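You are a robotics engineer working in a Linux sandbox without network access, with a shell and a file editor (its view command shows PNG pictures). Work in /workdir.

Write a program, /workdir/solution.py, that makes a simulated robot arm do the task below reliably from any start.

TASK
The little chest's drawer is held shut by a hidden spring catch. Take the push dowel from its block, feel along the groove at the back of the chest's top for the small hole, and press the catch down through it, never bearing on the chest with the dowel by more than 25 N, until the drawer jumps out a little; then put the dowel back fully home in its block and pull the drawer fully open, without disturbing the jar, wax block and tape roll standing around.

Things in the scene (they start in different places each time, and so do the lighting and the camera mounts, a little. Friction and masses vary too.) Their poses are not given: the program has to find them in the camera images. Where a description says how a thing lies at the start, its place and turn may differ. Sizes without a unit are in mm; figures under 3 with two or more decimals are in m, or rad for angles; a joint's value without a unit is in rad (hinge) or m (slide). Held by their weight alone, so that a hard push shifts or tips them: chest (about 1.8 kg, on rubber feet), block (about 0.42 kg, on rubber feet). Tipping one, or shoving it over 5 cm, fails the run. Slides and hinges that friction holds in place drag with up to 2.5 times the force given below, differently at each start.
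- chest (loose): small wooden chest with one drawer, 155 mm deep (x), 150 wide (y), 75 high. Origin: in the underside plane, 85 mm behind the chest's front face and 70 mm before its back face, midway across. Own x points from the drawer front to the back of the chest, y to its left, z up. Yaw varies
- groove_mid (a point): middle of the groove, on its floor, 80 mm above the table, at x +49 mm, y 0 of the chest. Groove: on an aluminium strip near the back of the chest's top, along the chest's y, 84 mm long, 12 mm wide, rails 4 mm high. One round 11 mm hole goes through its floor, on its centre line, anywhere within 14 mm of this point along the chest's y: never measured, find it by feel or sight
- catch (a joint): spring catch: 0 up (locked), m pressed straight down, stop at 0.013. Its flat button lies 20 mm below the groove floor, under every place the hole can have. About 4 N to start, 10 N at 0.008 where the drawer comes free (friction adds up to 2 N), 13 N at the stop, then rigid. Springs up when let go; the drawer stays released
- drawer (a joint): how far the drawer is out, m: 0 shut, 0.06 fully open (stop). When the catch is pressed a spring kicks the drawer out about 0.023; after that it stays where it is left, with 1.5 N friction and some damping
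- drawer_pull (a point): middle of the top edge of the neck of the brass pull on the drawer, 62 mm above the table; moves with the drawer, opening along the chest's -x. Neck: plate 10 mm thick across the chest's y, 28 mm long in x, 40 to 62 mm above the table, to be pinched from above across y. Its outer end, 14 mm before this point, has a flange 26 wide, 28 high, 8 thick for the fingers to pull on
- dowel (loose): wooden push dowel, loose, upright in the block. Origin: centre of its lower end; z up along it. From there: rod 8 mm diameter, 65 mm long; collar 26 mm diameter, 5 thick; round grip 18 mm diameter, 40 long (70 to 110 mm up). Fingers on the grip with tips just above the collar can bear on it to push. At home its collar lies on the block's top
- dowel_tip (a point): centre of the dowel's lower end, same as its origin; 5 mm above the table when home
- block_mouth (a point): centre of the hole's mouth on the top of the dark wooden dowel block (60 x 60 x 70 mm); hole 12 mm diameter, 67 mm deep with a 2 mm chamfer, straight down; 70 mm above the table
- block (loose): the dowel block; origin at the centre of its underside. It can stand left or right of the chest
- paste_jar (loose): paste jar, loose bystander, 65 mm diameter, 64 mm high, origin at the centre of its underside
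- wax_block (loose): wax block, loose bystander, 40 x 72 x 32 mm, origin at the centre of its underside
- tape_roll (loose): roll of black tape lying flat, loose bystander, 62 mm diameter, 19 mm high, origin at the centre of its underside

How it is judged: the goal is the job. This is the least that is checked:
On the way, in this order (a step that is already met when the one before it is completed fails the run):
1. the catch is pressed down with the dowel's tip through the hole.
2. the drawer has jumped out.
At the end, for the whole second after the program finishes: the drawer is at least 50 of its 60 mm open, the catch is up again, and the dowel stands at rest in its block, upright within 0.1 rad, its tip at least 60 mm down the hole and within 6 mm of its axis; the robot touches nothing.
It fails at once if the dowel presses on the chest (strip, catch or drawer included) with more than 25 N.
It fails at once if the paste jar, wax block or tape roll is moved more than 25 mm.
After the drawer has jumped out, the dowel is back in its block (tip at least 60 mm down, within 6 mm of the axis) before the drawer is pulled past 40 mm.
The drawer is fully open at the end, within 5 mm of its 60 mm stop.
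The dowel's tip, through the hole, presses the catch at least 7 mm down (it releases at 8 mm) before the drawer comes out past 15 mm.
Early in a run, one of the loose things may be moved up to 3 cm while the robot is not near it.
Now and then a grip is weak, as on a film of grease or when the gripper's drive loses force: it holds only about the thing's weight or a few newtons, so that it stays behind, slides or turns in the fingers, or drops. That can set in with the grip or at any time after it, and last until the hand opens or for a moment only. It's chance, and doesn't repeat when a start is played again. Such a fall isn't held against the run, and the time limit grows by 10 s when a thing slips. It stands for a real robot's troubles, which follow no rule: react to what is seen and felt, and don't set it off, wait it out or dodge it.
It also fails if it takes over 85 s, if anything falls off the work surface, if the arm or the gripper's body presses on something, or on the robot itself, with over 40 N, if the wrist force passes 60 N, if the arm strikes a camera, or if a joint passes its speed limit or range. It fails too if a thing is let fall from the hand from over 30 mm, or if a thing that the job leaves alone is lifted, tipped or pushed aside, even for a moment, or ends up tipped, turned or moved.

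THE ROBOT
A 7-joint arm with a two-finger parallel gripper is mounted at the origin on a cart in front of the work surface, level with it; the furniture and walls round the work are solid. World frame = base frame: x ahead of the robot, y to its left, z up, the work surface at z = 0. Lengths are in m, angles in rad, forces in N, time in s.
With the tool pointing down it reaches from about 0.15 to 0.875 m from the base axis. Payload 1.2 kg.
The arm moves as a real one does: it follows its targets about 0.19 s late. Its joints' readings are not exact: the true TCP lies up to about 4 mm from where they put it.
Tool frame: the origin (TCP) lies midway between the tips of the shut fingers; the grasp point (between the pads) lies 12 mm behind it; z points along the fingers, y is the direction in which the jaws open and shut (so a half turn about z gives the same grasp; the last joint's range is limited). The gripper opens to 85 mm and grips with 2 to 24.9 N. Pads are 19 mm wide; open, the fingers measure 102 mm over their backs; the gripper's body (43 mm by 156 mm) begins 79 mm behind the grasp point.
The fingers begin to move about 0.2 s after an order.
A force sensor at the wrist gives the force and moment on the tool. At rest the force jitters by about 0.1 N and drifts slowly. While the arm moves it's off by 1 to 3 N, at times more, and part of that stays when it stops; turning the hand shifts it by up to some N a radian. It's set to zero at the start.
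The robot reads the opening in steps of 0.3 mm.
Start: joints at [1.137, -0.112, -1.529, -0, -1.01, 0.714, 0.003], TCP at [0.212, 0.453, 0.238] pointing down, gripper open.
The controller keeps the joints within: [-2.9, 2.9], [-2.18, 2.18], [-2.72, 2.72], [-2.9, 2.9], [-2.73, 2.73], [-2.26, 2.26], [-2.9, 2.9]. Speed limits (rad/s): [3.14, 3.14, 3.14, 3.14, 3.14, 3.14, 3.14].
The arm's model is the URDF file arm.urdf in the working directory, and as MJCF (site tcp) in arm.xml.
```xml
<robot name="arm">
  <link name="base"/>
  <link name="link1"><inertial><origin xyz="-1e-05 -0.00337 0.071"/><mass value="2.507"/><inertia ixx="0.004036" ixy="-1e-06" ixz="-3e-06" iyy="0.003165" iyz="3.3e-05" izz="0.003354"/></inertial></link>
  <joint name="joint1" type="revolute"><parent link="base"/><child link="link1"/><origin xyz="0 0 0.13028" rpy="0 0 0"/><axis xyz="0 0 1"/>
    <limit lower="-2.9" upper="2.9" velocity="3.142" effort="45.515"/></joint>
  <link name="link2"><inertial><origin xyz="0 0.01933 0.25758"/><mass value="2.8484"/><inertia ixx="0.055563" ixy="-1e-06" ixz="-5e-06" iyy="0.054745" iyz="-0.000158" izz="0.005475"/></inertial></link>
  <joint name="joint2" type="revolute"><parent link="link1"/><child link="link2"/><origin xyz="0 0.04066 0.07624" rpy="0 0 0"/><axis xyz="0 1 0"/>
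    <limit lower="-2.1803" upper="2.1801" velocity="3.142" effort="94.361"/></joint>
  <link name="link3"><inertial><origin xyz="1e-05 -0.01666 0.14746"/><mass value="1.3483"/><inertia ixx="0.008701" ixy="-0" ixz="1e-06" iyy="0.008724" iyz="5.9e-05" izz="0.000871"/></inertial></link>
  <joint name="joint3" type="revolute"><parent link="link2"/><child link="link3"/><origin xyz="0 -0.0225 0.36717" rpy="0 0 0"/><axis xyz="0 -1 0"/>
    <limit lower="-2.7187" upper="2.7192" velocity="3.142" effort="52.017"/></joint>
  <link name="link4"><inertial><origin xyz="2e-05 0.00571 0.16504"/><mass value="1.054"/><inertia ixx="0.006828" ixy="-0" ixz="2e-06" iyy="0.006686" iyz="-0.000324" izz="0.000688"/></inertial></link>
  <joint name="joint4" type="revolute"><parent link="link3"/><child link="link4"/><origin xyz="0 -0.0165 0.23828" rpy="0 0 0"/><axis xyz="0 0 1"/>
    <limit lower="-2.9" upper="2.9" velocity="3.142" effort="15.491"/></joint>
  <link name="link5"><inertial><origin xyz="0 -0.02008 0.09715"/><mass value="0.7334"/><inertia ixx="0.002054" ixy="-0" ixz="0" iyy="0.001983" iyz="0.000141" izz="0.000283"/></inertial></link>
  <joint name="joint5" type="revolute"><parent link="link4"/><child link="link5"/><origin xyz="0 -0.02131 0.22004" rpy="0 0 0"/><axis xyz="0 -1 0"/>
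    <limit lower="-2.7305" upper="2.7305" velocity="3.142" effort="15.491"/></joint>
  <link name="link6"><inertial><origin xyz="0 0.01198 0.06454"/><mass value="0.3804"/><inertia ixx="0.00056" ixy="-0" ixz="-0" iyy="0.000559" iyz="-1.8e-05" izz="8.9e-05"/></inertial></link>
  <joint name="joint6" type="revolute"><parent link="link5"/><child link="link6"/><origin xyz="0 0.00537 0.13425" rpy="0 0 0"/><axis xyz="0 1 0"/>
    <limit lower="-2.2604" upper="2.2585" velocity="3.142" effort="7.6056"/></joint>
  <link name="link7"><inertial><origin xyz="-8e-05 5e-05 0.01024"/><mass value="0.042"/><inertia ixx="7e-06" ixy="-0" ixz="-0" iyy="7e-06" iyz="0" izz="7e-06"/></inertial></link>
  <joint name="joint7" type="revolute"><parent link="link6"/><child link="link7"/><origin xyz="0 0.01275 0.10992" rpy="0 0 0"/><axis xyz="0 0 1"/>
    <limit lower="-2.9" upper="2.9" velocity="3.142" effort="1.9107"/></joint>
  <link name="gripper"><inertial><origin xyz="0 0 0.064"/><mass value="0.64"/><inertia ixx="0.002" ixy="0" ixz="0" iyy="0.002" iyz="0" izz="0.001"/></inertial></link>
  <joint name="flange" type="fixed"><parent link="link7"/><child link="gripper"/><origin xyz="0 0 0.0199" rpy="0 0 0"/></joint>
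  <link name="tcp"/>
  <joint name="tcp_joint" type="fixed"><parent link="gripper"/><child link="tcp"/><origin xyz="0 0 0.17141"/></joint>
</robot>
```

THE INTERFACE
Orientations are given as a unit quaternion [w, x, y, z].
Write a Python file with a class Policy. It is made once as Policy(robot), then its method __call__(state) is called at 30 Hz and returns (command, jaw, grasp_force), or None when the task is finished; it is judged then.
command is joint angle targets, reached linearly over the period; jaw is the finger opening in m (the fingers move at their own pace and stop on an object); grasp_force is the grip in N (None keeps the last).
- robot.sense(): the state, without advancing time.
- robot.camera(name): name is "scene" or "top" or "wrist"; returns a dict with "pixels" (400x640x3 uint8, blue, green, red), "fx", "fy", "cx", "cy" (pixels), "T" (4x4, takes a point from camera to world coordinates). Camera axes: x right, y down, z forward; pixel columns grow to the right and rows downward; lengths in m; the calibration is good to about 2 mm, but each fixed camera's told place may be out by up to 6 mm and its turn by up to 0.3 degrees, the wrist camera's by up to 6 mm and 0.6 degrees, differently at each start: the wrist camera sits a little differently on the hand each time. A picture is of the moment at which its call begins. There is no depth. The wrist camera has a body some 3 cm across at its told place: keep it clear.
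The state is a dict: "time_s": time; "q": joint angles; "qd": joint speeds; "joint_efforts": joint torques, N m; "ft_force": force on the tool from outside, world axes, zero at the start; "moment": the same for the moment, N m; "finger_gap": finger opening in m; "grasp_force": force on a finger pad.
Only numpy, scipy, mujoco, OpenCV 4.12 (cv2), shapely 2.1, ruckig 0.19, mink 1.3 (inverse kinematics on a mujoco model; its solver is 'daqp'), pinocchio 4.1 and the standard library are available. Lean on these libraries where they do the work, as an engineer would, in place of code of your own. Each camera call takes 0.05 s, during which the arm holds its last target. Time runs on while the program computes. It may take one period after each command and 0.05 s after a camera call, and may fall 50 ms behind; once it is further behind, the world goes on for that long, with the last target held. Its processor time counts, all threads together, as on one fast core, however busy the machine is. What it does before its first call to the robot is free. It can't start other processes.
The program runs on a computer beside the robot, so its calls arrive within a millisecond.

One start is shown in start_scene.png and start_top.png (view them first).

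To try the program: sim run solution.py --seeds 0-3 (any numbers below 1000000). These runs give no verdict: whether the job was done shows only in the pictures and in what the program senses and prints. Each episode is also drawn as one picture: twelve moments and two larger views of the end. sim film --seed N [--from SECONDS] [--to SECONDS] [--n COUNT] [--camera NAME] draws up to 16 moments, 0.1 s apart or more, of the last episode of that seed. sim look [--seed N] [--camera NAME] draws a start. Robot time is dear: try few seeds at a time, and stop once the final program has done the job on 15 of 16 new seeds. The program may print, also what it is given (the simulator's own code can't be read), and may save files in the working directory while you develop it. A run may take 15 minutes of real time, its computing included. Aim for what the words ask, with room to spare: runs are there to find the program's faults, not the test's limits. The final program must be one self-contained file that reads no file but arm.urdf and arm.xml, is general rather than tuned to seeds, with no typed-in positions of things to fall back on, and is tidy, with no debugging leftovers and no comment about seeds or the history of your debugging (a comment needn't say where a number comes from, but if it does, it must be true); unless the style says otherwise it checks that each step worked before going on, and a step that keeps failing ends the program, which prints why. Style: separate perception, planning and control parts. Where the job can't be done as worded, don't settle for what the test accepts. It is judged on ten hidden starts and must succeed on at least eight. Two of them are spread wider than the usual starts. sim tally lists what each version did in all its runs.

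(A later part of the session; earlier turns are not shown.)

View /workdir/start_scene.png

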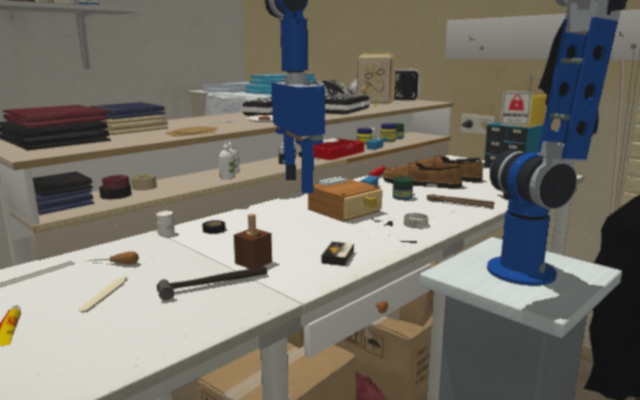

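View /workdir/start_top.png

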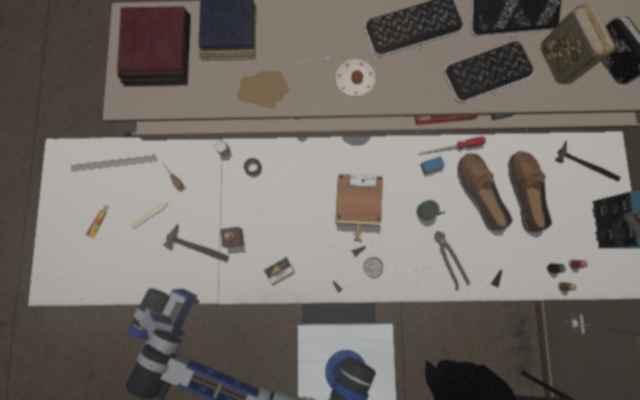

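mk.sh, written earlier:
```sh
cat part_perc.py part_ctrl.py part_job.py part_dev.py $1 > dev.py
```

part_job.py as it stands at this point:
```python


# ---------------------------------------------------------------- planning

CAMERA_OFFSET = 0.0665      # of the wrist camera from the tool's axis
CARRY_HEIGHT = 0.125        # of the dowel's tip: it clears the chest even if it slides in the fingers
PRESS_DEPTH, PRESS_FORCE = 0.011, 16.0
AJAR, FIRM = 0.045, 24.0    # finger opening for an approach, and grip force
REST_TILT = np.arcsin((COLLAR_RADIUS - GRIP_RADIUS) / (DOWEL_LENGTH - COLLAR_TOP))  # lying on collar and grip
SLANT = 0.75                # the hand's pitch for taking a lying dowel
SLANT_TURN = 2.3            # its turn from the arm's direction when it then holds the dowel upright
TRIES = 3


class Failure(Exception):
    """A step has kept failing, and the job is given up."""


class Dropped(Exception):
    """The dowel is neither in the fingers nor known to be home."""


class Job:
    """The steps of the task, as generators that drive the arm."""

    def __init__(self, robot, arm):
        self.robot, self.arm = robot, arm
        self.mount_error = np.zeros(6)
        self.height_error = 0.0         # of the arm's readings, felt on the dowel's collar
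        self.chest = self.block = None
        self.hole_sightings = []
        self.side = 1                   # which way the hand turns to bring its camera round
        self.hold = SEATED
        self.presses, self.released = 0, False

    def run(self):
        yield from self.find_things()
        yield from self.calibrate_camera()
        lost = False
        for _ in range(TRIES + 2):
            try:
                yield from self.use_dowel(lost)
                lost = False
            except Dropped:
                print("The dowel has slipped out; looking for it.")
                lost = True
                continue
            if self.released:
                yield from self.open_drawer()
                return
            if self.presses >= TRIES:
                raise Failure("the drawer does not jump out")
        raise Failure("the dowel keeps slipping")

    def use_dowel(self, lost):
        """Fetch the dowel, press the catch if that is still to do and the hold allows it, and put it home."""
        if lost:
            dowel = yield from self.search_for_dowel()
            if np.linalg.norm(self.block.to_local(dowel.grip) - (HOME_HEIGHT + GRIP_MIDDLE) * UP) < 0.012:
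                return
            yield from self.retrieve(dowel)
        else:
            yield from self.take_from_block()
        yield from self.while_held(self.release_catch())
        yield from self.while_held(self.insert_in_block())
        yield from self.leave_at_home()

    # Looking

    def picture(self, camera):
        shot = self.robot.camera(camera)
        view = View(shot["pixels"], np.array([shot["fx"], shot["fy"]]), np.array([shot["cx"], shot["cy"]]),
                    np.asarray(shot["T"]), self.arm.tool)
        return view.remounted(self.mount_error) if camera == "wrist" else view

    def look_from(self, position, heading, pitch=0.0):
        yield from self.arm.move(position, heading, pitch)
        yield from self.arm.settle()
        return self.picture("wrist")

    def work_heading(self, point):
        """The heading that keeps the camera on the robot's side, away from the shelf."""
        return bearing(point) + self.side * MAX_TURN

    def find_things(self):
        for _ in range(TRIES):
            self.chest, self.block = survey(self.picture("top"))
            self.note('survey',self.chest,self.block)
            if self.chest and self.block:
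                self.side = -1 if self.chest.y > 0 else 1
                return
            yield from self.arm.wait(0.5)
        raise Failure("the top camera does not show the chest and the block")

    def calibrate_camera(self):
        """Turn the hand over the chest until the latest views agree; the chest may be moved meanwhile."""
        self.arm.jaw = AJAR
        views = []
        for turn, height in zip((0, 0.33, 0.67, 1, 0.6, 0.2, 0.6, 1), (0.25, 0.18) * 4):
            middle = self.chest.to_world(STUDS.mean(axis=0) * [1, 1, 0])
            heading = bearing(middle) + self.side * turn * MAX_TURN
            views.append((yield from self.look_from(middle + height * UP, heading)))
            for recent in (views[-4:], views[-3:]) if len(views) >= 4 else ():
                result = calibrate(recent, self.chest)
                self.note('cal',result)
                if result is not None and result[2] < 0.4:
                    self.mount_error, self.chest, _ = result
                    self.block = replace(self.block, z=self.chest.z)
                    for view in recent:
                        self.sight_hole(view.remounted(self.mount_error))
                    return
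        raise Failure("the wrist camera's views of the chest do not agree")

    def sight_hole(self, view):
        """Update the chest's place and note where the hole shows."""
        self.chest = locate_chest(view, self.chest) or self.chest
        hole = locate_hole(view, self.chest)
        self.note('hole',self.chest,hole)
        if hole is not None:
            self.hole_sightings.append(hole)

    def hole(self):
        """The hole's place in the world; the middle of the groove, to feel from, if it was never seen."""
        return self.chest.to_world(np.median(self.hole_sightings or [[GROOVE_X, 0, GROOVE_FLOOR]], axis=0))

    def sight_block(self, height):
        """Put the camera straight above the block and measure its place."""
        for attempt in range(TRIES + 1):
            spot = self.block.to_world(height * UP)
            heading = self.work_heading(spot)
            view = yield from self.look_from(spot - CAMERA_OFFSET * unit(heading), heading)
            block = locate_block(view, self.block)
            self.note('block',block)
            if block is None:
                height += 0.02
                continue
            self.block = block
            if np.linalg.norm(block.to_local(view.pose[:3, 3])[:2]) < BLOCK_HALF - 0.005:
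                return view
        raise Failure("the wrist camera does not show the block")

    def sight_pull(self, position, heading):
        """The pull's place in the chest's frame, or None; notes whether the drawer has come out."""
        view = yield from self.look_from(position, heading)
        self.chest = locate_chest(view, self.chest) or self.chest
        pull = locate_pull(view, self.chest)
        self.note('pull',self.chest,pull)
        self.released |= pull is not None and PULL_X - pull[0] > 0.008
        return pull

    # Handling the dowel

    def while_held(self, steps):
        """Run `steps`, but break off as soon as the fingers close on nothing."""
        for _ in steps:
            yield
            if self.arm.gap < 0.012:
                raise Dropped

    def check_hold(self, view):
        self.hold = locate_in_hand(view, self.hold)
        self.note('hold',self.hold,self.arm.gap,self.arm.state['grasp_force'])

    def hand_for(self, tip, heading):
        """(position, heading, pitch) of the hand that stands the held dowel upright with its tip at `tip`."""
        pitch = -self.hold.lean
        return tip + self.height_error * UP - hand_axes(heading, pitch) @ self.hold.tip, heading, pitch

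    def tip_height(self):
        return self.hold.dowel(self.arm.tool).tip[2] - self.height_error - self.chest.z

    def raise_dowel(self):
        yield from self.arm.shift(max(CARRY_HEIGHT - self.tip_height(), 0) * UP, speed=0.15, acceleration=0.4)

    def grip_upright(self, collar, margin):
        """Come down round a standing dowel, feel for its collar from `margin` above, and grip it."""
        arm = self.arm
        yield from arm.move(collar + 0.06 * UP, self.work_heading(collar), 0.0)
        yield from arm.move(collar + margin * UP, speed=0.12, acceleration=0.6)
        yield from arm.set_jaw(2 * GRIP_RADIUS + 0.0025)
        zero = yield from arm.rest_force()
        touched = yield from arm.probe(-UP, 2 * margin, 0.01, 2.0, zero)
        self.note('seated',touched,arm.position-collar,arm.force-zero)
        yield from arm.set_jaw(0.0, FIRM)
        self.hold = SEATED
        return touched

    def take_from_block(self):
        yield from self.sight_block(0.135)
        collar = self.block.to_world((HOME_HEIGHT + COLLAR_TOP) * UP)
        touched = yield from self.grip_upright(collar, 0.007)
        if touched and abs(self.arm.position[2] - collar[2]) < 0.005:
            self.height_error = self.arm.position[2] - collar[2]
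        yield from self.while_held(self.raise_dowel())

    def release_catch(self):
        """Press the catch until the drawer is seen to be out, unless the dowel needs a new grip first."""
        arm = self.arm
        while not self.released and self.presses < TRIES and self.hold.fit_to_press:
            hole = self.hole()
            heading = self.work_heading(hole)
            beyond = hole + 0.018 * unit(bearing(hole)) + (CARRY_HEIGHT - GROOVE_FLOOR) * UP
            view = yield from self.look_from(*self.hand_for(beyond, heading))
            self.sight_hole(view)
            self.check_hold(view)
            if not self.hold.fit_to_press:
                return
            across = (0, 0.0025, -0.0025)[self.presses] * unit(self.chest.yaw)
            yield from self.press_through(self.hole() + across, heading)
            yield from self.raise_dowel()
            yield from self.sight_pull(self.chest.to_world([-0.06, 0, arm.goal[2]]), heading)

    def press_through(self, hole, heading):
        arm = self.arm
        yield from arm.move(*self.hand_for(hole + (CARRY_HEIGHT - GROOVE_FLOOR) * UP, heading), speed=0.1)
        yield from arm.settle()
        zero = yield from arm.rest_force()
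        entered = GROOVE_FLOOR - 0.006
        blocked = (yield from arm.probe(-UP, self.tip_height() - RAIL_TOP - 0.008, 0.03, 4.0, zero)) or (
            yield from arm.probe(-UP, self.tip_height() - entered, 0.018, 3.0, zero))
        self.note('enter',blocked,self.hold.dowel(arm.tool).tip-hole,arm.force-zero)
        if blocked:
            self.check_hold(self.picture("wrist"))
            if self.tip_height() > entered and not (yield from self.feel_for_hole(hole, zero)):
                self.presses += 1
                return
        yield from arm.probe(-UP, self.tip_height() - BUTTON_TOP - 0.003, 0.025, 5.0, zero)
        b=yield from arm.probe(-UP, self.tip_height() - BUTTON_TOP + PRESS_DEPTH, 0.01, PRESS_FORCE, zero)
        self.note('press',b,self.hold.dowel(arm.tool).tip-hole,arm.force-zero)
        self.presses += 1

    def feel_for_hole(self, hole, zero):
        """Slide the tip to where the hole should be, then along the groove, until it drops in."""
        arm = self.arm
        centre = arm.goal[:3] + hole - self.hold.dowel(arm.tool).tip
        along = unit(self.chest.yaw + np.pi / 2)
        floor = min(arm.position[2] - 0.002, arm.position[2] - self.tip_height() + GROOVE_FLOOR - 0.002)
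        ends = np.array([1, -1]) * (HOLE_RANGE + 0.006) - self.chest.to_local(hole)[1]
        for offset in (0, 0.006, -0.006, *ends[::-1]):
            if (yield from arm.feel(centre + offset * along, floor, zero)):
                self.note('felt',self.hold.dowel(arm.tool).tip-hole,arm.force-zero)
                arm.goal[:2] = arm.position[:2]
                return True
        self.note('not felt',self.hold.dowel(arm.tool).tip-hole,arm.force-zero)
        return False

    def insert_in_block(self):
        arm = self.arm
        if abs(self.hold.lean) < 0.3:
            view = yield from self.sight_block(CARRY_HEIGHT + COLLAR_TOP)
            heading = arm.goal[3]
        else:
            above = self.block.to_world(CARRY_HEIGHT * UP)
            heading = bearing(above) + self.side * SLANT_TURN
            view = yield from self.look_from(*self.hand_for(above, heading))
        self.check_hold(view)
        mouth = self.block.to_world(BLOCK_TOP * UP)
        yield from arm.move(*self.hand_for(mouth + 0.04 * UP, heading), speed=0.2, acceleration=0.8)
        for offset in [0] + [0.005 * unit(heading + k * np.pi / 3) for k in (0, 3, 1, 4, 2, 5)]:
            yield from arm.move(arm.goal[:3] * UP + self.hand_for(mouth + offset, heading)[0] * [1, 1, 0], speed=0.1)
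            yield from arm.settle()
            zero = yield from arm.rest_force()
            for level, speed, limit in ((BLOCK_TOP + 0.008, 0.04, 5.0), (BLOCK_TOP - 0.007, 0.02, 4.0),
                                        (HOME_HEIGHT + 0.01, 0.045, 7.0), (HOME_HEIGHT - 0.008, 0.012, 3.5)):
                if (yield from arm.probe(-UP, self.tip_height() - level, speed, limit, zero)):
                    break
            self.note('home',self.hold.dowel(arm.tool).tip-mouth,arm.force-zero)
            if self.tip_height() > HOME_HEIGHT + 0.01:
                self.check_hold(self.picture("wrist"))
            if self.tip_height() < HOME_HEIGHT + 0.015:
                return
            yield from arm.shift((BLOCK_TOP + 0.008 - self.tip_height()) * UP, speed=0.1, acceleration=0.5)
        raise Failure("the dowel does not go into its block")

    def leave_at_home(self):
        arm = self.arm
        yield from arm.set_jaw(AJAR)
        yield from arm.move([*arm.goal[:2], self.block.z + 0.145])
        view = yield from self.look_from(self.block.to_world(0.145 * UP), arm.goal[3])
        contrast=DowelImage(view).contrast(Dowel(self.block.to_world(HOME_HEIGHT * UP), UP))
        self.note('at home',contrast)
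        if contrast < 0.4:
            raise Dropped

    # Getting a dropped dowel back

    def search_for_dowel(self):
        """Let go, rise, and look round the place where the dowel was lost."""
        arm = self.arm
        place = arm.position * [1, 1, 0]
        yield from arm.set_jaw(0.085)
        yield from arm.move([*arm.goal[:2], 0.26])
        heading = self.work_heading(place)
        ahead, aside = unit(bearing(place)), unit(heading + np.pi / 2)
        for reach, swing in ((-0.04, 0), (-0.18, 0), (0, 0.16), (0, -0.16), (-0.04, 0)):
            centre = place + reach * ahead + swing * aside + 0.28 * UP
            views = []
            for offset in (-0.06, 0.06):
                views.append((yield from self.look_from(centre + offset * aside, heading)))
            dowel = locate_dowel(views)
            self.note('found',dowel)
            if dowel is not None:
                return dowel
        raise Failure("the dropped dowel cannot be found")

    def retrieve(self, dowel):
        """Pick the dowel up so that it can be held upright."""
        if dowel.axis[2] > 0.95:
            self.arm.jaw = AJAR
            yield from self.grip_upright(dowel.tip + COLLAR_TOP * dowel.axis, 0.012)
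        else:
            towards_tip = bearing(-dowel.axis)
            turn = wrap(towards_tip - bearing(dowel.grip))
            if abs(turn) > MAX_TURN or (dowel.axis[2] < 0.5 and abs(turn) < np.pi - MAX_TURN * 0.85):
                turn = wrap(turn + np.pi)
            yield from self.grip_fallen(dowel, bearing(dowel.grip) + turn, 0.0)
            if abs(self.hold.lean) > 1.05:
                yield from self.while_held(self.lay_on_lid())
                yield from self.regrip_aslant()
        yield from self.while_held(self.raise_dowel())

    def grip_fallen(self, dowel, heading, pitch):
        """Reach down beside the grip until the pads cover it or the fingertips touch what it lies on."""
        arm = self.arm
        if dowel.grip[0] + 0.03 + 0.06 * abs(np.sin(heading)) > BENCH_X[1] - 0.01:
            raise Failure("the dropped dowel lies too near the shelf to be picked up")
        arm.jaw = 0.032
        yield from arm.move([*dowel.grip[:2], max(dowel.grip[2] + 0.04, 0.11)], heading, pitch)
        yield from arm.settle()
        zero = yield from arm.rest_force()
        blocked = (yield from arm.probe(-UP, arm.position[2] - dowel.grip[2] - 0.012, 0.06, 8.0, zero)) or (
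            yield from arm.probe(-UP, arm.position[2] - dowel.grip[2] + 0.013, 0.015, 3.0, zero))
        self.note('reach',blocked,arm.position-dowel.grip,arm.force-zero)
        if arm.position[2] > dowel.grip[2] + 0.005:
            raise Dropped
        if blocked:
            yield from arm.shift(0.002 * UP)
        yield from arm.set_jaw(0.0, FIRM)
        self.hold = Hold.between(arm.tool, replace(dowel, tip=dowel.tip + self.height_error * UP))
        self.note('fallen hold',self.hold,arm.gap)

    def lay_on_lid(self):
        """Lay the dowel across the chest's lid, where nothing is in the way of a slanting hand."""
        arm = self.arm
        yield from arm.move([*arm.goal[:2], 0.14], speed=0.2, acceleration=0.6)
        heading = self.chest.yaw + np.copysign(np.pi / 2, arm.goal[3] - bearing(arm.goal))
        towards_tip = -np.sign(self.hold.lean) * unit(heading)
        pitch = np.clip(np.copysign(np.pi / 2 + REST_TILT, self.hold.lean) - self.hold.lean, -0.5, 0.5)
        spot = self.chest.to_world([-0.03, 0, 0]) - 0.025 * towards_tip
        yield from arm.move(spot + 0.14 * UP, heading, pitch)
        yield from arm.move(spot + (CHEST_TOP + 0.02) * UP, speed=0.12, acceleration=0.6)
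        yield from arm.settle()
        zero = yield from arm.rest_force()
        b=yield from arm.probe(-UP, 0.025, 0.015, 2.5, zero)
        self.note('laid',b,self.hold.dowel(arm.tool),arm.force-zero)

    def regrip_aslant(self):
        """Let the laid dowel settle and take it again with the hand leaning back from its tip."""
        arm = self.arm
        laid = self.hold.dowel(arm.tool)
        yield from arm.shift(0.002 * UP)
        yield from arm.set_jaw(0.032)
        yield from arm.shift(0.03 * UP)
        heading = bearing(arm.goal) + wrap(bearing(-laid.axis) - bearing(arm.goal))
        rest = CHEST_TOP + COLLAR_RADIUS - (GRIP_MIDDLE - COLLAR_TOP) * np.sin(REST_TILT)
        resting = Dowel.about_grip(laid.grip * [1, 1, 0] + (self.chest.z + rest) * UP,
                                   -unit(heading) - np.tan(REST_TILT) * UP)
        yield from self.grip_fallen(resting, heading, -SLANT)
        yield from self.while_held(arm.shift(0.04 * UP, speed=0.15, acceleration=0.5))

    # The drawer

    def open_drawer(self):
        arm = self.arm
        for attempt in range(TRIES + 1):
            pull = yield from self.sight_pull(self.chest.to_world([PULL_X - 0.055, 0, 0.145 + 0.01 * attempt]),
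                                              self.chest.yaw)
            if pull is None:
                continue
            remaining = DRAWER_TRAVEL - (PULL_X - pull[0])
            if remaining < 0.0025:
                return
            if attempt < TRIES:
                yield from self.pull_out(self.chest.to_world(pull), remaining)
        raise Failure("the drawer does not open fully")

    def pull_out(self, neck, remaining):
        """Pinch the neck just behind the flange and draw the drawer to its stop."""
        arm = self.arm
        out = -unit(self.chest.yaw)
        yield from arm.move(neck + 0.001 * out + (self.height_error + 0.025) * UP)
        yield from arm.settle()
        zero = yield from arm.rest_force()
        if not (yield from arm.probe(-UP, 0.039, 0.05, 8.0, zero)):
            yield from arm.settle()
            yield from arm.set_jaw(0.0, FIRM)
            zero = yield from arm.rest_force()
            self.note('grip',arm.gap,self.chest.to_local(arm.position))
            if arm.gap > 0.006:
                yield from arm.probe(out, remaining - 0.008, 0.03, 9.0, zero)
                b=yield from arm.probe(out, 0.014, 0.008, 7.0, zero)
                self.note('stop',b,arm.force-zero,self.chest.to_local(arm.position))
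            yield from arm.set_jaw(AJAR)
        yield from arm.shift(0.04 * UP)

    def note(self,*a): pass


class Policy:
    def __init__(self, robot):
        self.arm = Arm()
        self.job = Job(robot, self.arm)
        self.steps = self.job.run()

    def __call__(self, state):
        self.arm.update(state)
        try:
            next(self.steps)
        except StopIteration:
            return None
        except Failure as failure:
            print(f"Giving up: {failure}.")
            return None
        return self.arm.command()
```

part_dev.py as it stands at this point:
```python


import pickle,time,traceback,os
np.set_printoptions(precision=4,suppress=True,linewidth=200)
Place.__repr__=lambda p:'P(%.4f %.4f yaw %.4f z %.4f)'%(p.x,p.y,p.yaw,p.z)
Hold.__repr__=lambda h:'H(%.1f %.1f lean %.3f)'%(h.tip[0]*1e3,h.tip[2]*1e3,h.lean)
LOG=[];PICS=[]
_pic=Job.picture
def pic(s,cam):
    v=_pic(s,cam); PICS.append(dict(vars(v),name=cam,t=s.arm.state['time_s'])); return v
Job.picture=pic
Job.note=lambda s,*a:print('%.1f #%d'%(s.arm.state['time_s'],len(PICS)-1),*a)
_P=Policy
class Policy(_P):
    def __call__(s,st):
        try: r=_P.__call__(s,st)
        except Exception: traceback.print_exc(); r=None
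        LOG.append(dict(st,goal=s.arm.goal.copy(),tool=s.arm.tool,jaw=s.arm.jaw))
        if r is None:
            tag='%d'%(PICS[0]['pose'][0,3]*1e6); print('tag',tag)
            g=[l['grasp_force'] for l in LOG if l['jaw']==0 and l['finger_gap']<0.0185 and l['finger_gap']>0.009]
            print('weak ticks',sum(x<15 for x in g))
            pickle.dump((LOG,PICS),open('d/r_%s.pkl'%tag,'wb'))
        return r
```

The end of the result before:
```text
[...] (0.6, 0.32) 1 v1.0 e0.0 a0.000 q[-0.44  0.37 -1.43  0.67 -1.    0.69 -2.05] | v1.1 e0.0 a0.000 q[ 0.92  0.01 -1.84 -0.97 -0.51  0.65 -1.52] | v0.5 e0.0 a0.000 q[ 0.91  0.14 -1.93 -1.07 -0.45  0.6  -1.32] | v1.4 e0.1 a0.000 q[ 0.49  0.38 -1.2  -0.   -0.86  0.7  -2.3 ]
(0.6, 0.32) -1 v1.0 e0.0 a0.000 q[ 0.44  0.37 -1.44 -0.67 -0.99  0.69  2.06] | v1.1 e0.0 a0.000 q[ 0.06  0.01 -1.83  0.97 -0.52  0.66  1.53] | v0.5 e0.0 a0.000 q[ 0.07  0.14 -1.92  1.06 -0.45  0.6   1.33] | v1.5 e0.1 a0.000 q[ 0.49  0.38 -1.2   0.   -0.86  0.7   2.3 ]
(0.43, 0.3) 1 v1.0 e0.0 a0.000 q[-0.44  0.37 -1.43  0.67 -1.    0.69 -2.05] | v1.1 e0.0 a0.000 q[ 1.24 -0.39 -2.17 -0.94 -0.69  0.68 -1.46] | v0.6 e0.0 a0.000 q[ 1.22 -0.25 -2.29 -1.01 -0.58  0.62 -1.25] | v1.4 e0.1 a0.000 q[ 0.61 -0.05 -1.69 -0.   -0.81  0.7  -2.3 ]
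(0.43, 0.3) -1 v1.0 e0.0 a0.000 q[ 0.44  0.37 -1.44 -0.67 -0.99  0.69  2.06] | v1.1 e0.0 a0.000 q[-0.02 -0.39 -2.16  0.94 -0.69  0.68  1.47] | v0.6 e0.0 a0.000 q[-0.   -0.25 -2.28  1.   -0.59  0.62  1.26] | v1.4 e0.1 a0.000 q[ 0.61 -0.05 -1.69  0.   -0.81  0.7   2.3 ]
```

```bash
cd /workdir; python3 - <<'E'
s=open('part_job.py').read()
s=s.replace("""            if abs(turn) > MAX_TURN or (dowel.axis[2] < 0.5 and abs(turn) < np.pi - MAX_TURN * 0.85):
""","""            if abs(turn) > MAX_TURN or dowel.grip[0] + 0.1 * np.cos(towards_tip) > SHELF_X:
""")
s=s.replace("> BENCH_X[1] - 0.01:","> SHELF_X:").replace("TRIES = 3\n","SHELF_X = 0.785             # the hand stays short of the shelves behind the bench\nTRIES = 3\n",1)
s=s.replace("""        heading = self.chest.yaw + np.copysign(np.pi / 2, arm.goal[3] - bearing(arm.goal))
        towards_tip = -np.sign(self.hold.lean) * unit(heading)
""","""        heading = self.chest.yaw - np.sign(self.hold.lean) * self.side * np.pi / 2
        towards_tip = unit(self.chest.yaw + self.side * np.pi / 2)
""")
open('part_job.py','w').write(s)
s=open('part_dev.py').read()
s=s.replace("print('weak ticks',sum(x<15 for x in g))","""print('grip dips at',[round(b['time_s'],1) for a,b in zip(LOG,LOG[1:]) if b['jaw']==0 and a['grasp_force']>20 and b['grasp_force']<=20])""")
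s=s.replace("Job.note=lambda s,*a:print(","Job.note=lambda s,*a:(a[0]=='cal' and a[1] is not None and a[1][2]>.4) or print(")
open('part_dev.py','w').write(s)
E
sh mk.sh; sim run dev.py --seeds 10-15 | grep -v -e drawn -e printed
```

```text
seed 10: ran (55.85 s, 0.08 s of it while the program computed)
  peaks (forces smoothed over 0.04 s; joint_speed as a share of its limit): {'wrist_N': 13.62, 'joint_speed': 0.73}
    0.0 #0 survey P(0.5570 -0.1100 yaw -0.2094 z 0.0000) P(0.5240 -0.3110 yaw 0.2618 z 0.0000)
    6.8 #4 cal (array([ 0.0047, -0.0018, -0.0016,  0.003 ,  0.0011, -0.0004]), P(0.5719 -0.1349 yaw -0.1767 z -0.0003), np.float64(0.12357337104052549))
    6.8 #4 hole P(0.5717 -0.1348 yaw -0.1772 z -0.0003) [ 0.0488 -0.005   0.08  ]
    6.8 #4 hole P(0.5718 -0.1348 yaw -0.1765 z -0.0003) [ 0.0487 -0.0048  0.08  ]
    6.8 #4 hole P(0.5717 -0.1349 yaw -0.1768 z -0.0003) [ 0.0489 -0.0048  0.08  ]
    8.4 #5 block P(0.5325 -0.3230 yaw 0.2717 z -0.0003)
    11.4 #5 seated True [0.0001 0.0001 0.0009] [-0.0538  0.0043  2.2942]
    14.3 #6 hole P(0.5716 -0.1349 yaw -0.1768 z -0.0003) [ 0.0485 -0.0047  0.08  ]
       slip [ 6.6655  0.1659 13.8946] 0.8074119733629848 0.6510235826999944
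    14.3 #6 hold H(1.4 76.7 lean 0.014) 0.017748 6.973761543631554
    17.9 #6 enter False [-0.0001 -0.     -0.0053] [-0.0969  0.1902 -0.1309]
    20.7 #6 press False [ 0.0034 -0.002  -0.0299] [-0.1699 -0.245  12.8411]
    22.9 #7 pull P(0.5716 -0.1352 yaw -0.1756 z -0.0003) [-0.1085  0.001   0.062 ]
    24.3 #8 hole P(0.5715 -0.1349 yaw -0.1766 z -0.0003) [ 0.0486 -0.0048  0.08  ]
       slip [-3.6915  0.0861 29.883 ] 0.7942012952485429 0.6162735868150604
    24.3 #8 hold H(4.1 72.9 lean 0.044) 0.017748 6.973816752433777
    27.9 #8 enter False [-0.0001  0.     -0.0051] [-0.1013  0.0442  0.3734]
    30.8 #8 press False [ 0.0045 -0.0031 -0.0302] [ 0.0584  0.0132 13.9612]
    33.2 #9 pull P(0.5716 -0.1351 yaw -0.1758 z -0.0003) [-0.1295  0.001   0.062 ]
    34.8 #10 block P(0.5325 -0.3234 yaw 0.2718 z -0.0003)
       slip [ 17.4595  -0.9422 -87.1589] 0.7584345894522881 0.3436647815258827
    34.8 #10 hold H(-3.9 90.4 lean -0.043) 0.017748 6.973796859383583
    41.0 #10 home [ 0.0007 -0.0008 -0.0721] [-0.3727 -0.0586  1.3112]
    43.3 #11 at home 0.7138972728437463
    45.5 #12 pull P(0.5711 -0.1352 yaw -0.1763 z -0.0003) [-0.129  0.     0.062]
    49.1 #12 grip 0.009792 [-0.1299  0.0005  0.0487]
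    52.2 #12 stop True [ 6.8446 -1.9017 -8.0324] [-0.172  -0.0013  0.0493]
    54.5 #13 pull P(0.5665 -0.1349 yaw -0.1696 z -0.0003) [-0.1675  0.      0.062 ]
    tag 319921
    grip dips at [11.8]
seed 11: ran (46.85 s, 0.12 s of it while the program computed)
  peaks (forces smoothed over 0.04 s; joint_speed as a share of its limit): {'wrist_N': 12.54, 'joint_speed': 0.57}
    0.0 #0 survey P(0.6470 -0.0710 yaw -0.2094 z 0.0000) P(0.4700 0.2680 yaw -0.2618 z 0.0000)
    6.6 #4 cal (array([ 0.001 , -0.0029, -0.0014,  0.0049, -0.0122, -0.0033]), P(0.6526 -0.0480 yaw -0.2411 z -0.0002), np.float64(0.12356685894576838))
    6.6 #4 hole P(0.6524 -0.0479 yaw -0.2414 z -0.0002) [0.0489 0.0028 0.08  ]
    6.6 #4 hole P(0.6526 -0.0479 yaw -0.2416 z -0.0002) [0.0486 0.0028 0.08  ]
    6.6 #4 hole P(0.6524 -0.0480 yaw -0.2405 z -0.0002) None
    8.6 #5 block P(0.4849 0.2727 yaw -0.3005 z -0.0002)
    11.6 #5 seated True [0.     0.     0.0008] [ 0.1709 -0.2386  2.2639]
    15.1 #6 hole P(0.6523 -0.0475 yaw -0.2407 z -0.0002) [0.0487 0.0028 0.08  ]
       slip [ 0.3695 -0.0795  1.8448] 0.794062535594615 0.7875557017327436
    15.1 #6 hold H(0.0 70.0 lean 0.000) 0.017442 33.598160818219185
    18.7 #6 enter False [ 0.     -0.0001 -0.0055] [-0.1068  0.0861 -0.0734]
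    21.6 #6 press False [ 0.0019 -0.0004 -0.0303] [-1.9865 -0.1667 11.06  ]
    23.9 #7 pull P(0.6524 -0.0480 yaw -0.2410 z -0.0002) [-0.13    0.0005  0.062 ]
    25.6 #8 block P(0.4851 0.2725 yaw -0.3028 z -0.0002)
       slip [ -2.5072  -0.3861 -21.4946] 0.7878297543043744 0.7106415436903902
    25.6 #8 hold H(0.0 70.0 lean 0.000) 0.017442 33.480442464351654
    31.0 #8 home [ 0.0005  0.0003 -0.0641] [-0.0122 -0.2735  3.7161]
    32.9 #9 at home 0.8417525235793891
    35.7 #10 pull P(0.6519 -0.0482 yaw -0.2409 z -0.0002) [-0.13   0.     0.062]
    39.3 #10 grip 0.009792 [-0.1309  0.0003  0.0485]
    43.2 #10 stop False [ 6.0851 -1.2203 -8.6868] [-0.1766 -0.0027  0.0495]
    45.5 #11 pull P(0.6430 -0.0475 yaw -0.2323 z -0.0002) [-0.1675  0.      0.062 ]
    tag 308228
    grip dips at []
seed 12: ran (46.26 s, 0.09 s of it while the program computed)
  peaks (forces smoothed over 0.04 s; joint_speed as a share of its limit): {'wrist_N': 12.25, 'joint_speed': 0.57}
    0.0 #0 survey P(0.5960 0.0430 yaw -0.1396 z 0.0000) P(0.5660 -0.1940 yaw -0.2618 z 0.0000)
    6.5 #4 cal (array([-0.0009,  0.0013,  0.0047,  0.001 ,  0.009 ,  0.0024]), P(0.5921 0.0463 yaw -0.1680 z 0.0011), np.float64(0.1334167101418125))
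    6.5 #4 hole P(0.5919 0.0463 yaw -0.1678 z 0.0011) [0.0489 0.0121 0.08  ]
    6.5 #4 hole P(0.5921 0.0463 yaw -0.1685 z 0.0011) [0.0487 0.0121 0.08  ]
    6.5 #4 hole P(0.5919 0.0464 yaw -0.1680 z 0.0011) [0.0487 0.0121 0.08  ]
    8.2 #5 block P(0.5757 -0.2050 yaw -0.3163 z 0.0011)
    11.4 #5 seated True [ 0.      0.0001 -0.0004] [-0.8356 -0.2488  2.3898]
    14.7 #6 hole P(0.5918 0.0468 yaw -0.1680 z 0.0011) [0.0487 0.0121 0.08  ]
       slip [ 0.2645 -0.0671  9.8792] 0.8192148726503082 0.8134902811270137
    14.7 #6 hold H(0.0 70.0 lean 0.000) 0.017442 31.203073225915432
    18.3 #6 enter False [ 0.0001  0.0002 -0.0069] [ 0.3168  0.3265 -0.169 ]
    21.1 #6 press False [ 0.0015  0.0002 -0.0314] [-2.0211 -0.1123 10.9892]
    23.2 #7 pull P(0.5921 0.0461 yaw -0.1687 z 0.0011) [-0.13  -0.001  0.062]
    24.9 #8 block P(0.5762 -0.2050 yaw -0.3164 z 0.0011)
       slip [ 0.6996 -0.0705 11.3561] 0.820977886287568 0.8093784053482818
    24.9 #8 hold H(0.0 70.0 lean 0.000) 0.017442 30.526434173807502
    30.6 #8 home [ 0.0004 -0.0001 -0.0653] [-0.2713  0.0105  3.5876]
    32.5 #9 at home 0.8423310443193315
    35.1 #10 pull P(0.5915 0.0458 yaw -0.1681 z 0.0011) [-0.1305  0.      0.062 ]
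    38.6 #10 grip 0.009792 [-0.1314  0.      0.0473]
    42.6 #10 stop False [ 6.1902 -0.416  -7.8803] [-0.1769 -0.0013  0.0485]
    44.9 #11 pull P(0.5825 0.0464 yaw -0.1657 z 0.0011) [-0.1675  0.      0.062 ]
    tag 311899
    grip dips at []
seed 13: ran (55.8 s, 0.32 s of it while the program computed)
  peaks (forces smoothed over 0.04 s; joint_speed as a share of its limit): {'wrist_N': 13.28, 'joint_speed': 0.71}
    0.0 #0 survey P(0.6530 -0.0380 yaw -0.0698 z 0.0000) P(0.5480 -0.2030 yaw -0.4363 z 0.0000)
    6.5 #4 cal (array([-0.0008, -0.0011,  0.0035, -0.0052, -0.0082, -0.0011]), P(0.6542 -0.0724 yaw -0.1269 z 0.0009), np.float64(0.22813834520800344))
    6.5 #4 hole P(0.6542 -0.0724 yaw -0.1268 z 0.0009) [0.0488 0.0139 0.08  ]
    6.5 #4 hole P(0.6538 -0.0725 yaw -0.1273 z 0.0009) [0.0486 0.0146 0.08  ]
    6.5 #4 hole P(0.6541 -0.0725 yaw -0.1275 z 0.0009) [0.0482 0.0145 0.08  ]
    6.5 #4 hole P(0.6537 -0.0722 yaw -0.1269 z 0.0009) None
    8.2 #5 block P(0.5503 -0.2097 yaw -0.4047 z 0.0009)
    11.4 #5 seated True [ 0.      0.     -0.0002] [0.0041 0.1024 2.4198]
    The dowel has slipped out; looking for it.
       dowel [np.float64(0.49172925031615855), np.float64(0.6926717598255736)] 0.6935211836332663
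    16.6 #7 found Dowel(tip=array([ 0.5507, -0.2098,  0.0075]), axis=array([ 0.0035, -0.0149,  0.9999]))
    18.3 #8 block P(0.5503 -0.2098 yaw -0.4044 z 0.0009)
    21.8 #8 seated True [-0.     -0.     -0.0003] [-0.2045 -0.004   2.5949]
    24.9 #9 hole P(0.6540 -0.0718 yaw -0.1265 z 0.0009) [0.0484 0.0141 0.08  ]
       slip [-0.0737 -0.3517  1.6394] 0.7810028975350713 0.7729092543620355
    24.9 #9 hold H(0.0 70.0 lean 0.000) 0.017442 32.430385714396834
    28.4 #9 enter False [ 0.      0.     -0.0065] [-0.7932 -0.3387 -0.2633]
    31.4 #9 press False [ 0.0019 -0.0002 -0.0313] [-1.9643 -0.1758 10.6778]
    33.7 #10 pull P(0.6542 -0.0729 yaw -0.1258 z 0.0009) [-0.1295  0.0005  0.062 ]
    35.2 #11 block P(0.5505 -0.2102 yaw -0.4056 z 0.0009)
       slip [ 0.0939 -0.3043  6.608 ] 0.7829408679428644 0.7737297357515054
    35.2 #11 hold H(0.0 70.0 lean 0.000) 0.017442 31.531192548573017
    40.6 #11 home [ 0.0005 -0.0003 -0.0651] [-0.1642 -0.3127  4.0895]
    42.5 #12 at home 0.5652615343232392
    44.9 #13 pull P(0.6533 -0.0736 yaw -0.1259 z 0.0009) [-0.129  0.     0.062]
    48.4 #13 grip 0.009792 [-0.1299  0.0006  0.0474]
    52.0 #13 stop False [ 5.9683 -1.3385 -8.2976] [-0.1764 -0.0005  0.0478]
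    54.5 #14 pull P(0.6444 -0.0732 yaw -0.1254 z 0.0009) [-0.167  0.     0.062]
    tag 331068
    grip dips at [11.8]
seed 14: ran (79.88 s, 0.63 s of it while the program computed)
  peaks (forces smoothed over 0.04 s; joint_speed as a share of its limit): {'wrist_N': 37.07, 'joint_speed': 0.67}
    0.0 #0 survey P(0.5570 0.0580 yaw 0.1396 z 0.0000) P(0.6110 0.3610 yaw 0.2618 z 0.0000)
    6.5 #4 cal (array([-0.0032, -0.0028,  0.0016, -0.0018,  0.0106,  0.0031]), P(0.5892 0.0450 yaw 0.1737 z 0.0005), np.float64(0.08558312654650456))
    6.5 #4 hole P(0.5890 0.0451 yaw 0.1737 z 0.0005) [ 0.0489 -0.0131  0.08  ]
    6.5 #4 hole P(0.5891 0.0450 yaw 0.1738 z 0.0005) [ 0.0485 -0.0133  0.08  ]
    6.5 #4 hole P(0.5890 0.0451 yaw 0.1738 z 0.0005) None
    8.4 #5 block P(0.6245 0.3600 yaw 0.1668 z 0.0005)
    11.6 #5 seated True [0.     0.0001 0.    ] [0.0828 0.2101 2.0737]
    15.1 #6 hole P(0.5892 0.0456 yaw 0.1739 z 0.0005) [ 0.0486 -0.0132  0.08  ]
       slip [ 1.1552 -0.0353 34.9839] 0.7375958064306948 0.7106501803253157
    15.1 #6 hold H(0.0 70.0 lean 0.000) 0.017748 9.553885906934738
    18.4 #6 enter False [-0.0002 -0.0001 -0.0064] [ 0.4141 -0.4221 -0.3111]
    21.5 #6 press False [ 0.0058  0.0021 -0.0309] [-1.0447  0.0341 14.2888]
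    23.8 #7 pull P(0.5893 0.0450 yaw 0.1734 z 0.0005) [-0.131  -0.0005  0.062 ]
    25.8 #8 block P(0.6246 0.3603 yaw 0.1663 z 0.0005)
       slip [ -2.3658   0.2274 502.9872] 0.6534359343118988 0.4041571011083218
    25.8 #8 hold H(43.6 56.5 lean 0.503) 0.017442 30.963705799149466
    30.4 #8 home [-0.0047 -0.0003 -0.0409] [-4.7742  0.9949  7.5989]
       slip [ 11.4642  -0.4676 224.7739] 0.5660365801205504 0.38686013308111267
    30.4 #9 hold H(65.2 55.1 lean 0.728) 0.017442 26.34917119443184
    33.2 #10 at home 0.2559073971389655
    The dowel has slipped out; looking for it.
       dowel [np.float64(0.4089790803408563), np.float64(0.4324022356538859)] 0.43275734402579535
    37.1 #12 found None
       dowel [np.float64(0.43174256181690973), np.float64(0.6126583441054134)] 0.612785972152526
    40.0 #14 found Dowel(tip=array([ 0.3078,  0.2497, -0.0673]), axis=array([ 0.3315, -0.233 ,  0.9142]))
    45.7 #14 reach True [ 0.0003 -0.0003  0.0079] [-0.3116 -0.1958  3.0648]
    The dowel has slipped out; looking for it.
       dowel [np.float64(0.246736651044534), np.float64(0.6476139216045311)] 0.6476139216045311
    52.1 #16 found Dowel(tip=array([ 0.3435,  0.2634, -0.0678]), axis=array([-0.0296, -0.3873,  0.9215]))
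    57.4 #16 reach True [ 0.0001 -0.      0.0076] [ 0.1066 -0.1289  4.0503]
    The dowel has slipped out; looking for it.
       dowel [np.float64(0.25699940140997385), np.float64(0.6479022174622706)] 0.6503277824761113
    63.2 #18 found Dowel(tip=array([ 0.343 ,  0.2644, -0.0724]), axis=array([-0.0211, -0.3857,  0.9224]))
    68.0 #18 reach True [0.0002 0.0001 0.012 ] [-2.1326 -0.5505 12.0218]
    The dowel has slipped out; looking for it.
       dowel [np.float64(0.2506062237176669), np.float64(0.6497852213928423)] 0.6504989517851496
    73.8 #20 found Dowel(tip=array([ 0.3435,  0.2655, -0.0765]), axis=array([-0.0238, -0.3853,  0.9225]))
    78.6 #20 reach True [0.0002 0.     0.0161] [-1.8989 -1.4268 11.1647]
    The dowel has slipped out; looking for it.
    Giving up: the dowel keeps slipping.
    tag 307055
    grip dips at [12.5]
seed 15: stopped at 85.00 s: out of time (85.0 s, 0.21 s of it while the program computed)
  peaks (forces smoothed over 0.04 s; joint_speed as a share of its limit): {'wrist_N': 14.67, 'joint_speed': 0.76}
    0.0 #0 survey P(0.5780 -0.0080 yaw -0.2094 z 0.0000) P(0.4490 0.2380 yaw -0.0873 z 0.0000)
    6.6 #4 cal (array([ 0.0067,  0.0019,  0.0044,  0.0114, -0.0011, -0.0014]), P(0.6043 -0.0004 yaw -0.2324 z 0.0009), np.float64(0.11452576874199186))
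    6.6 #4 hole P(0.6040 -0.0003 yaw -0.2327 z 0.0009) [0.0488 0.0078 0.08  ]
    6.6 #4 hole P(0.6041 -0.0003 yaw -0.2327 z 0.0009) [0.0487 0.0079 0.08  ]
    6.6 #4 hole P(0.6040 -0.0004 yaw -0.2320 z 0.0009) [0.0488 0.008  0.08  ]
    8.3 #5 block P(0.4575 0.2375 yaw -0.1283 z 0.0009)
    11.6 #5 seated True [ 0.     -0.     -0.0002] [ 0.1298 -0.267   2.7393]
    14.8 #6 hole P(0.6039 0.0000 yaw -0.2322 z 0.0009) [0.0488 0.0081 0.08  ]
       slip [ -9.9076   0.4218 505.9635] 0.6290872743078909 0.4769875659774104
    14.8 #6 hold H(44.0 48.8 lean 0.506) 0.017442 32.176126889535226
       slip [ 15.028   -0.2096 225.025 ] 0.6129672231230624 0.5618365365510887
    16.5 #7 hold H(44.0 48.8 lean 0.506) 0.017442 32.181751881726086
    20.4 #7 home [-0.0081  0.0014 -0.0468] [-3.5998  0.2486  8.1059]
       slip [ 12.5391  -0.2815 111.1576] 0.6719562763607513 0.5761643651734463
    20.4 #8 hold H(58.3 54.6 lean 0.617) 0.017442 31.799398872535676
    23.2 #9 at home 0.5296819573135589
    24.6 #10 block P(0.4574 0.2373 yaw -0.1283 z 0.0009)
    27.1 #10 seated True [0.0013 0.0008 0.0071] [0.4148 0.5054 2.4367]
    30.3 #11 hole P(0.6038 0.0000 yaw -0.2315 z 0.0009) [0.0491 0.0082 0.08  ]
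       slip [ 13.2482   0.0854 171.5751] 0.5870071908078233 0.33383285720313494
    30.3 #11 hold H(15.5 81.9 lean 0.172) 0.018054 22.965227141976357
    32.0 #12 block P(0.4578 0.2371 yaw -0.1295 z 0.0009)
       slip [ 0.7508  0.2943 17.6244] 0.5436663745989924 0.5402526661855693
    32.0 #12 hold H(15.5 81.9 lean 0.172) 0.018054 22.949727214872837
    38.0 #12 home [ 0.      0.     -0.0736] [ 0.5961 -0.5902  0.0593]
    40.3 #13 at home 0.4485662665667077
    41.5 #14 block P(0.4574 0.2374 yaw -0.1281 z 0.0009)
    45.1 #14 seated True [ 0.     -0.     -0.0048] [ 0.1802 -0.3471  2.0968]
    48.5 #15 hole P(0.6038 0.0001 yaw -0.2316 z 0.0009) [0.0486 0.0081 0.08  ]
       slip [ -1.1074   0.0931 209.5052] 0.6143275391051967 0.5309848400334596
    48.5 #15 hold H(18.8 66.9 lean 0.210) 0.015912 22.72755816578865
    50.1 #16 block P(0.4578 0.2371 yaw -0.1293 z 0.0009)
       slip [ 2.9493  0.1205 -7.5734] 0.6001490130028945 0.5872652378317679
    50.1 #16 hold H(18.8 66.9 lean 0.210) 0.015912 22.722314056009054
    55.4 #16 home [ 0.0004  0.0001 -0.0683] [-0.2114  0.1733  3.8911]
    58.0 #17 at home -0.012054769233029835
    The dowel has slipped out; looking for it.
       dowel [np.float64(0.8391810464024246), np.float64(0.622451561067142)] 0.8394451709416046
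    61.7 #19 found Dowel(tip=array([0.3988, 0.3351, 0.0122]), axis=array([-0.9501, -0.3046, -0.0667]))
    67.5 #19 reach True [ 0.0002  0.     -0.0055] [-0.5611 -0.5443  3.7426]
    68.2 #19 fallen hold H(-89.7 -6.6 lean -1.637) 0.017442
    73.5 #19 laid True Dowel(tip=array([0.5902, 0.0695, 0.086 ]), axis=array([-0.2354, -0.9668, -0.0998])) [-0.4752 -0.0427  3.265 ]
    78.7 #19 reach True [ 0.0001  0.     -0.0065] [-0.7103 -1.124   3.8611]
    79.4 #19 fallen hold H(-72.3 52.8 lean -0.920) 0.017442
       slip [ -3.4649  -0.2144 252.133 ] 0.6516491624029779 0.5489485763035473
    82.7 #20 hold H(-53.8 66.7 lean -0.668) 0.017442 23.948080837726593
6 run
```

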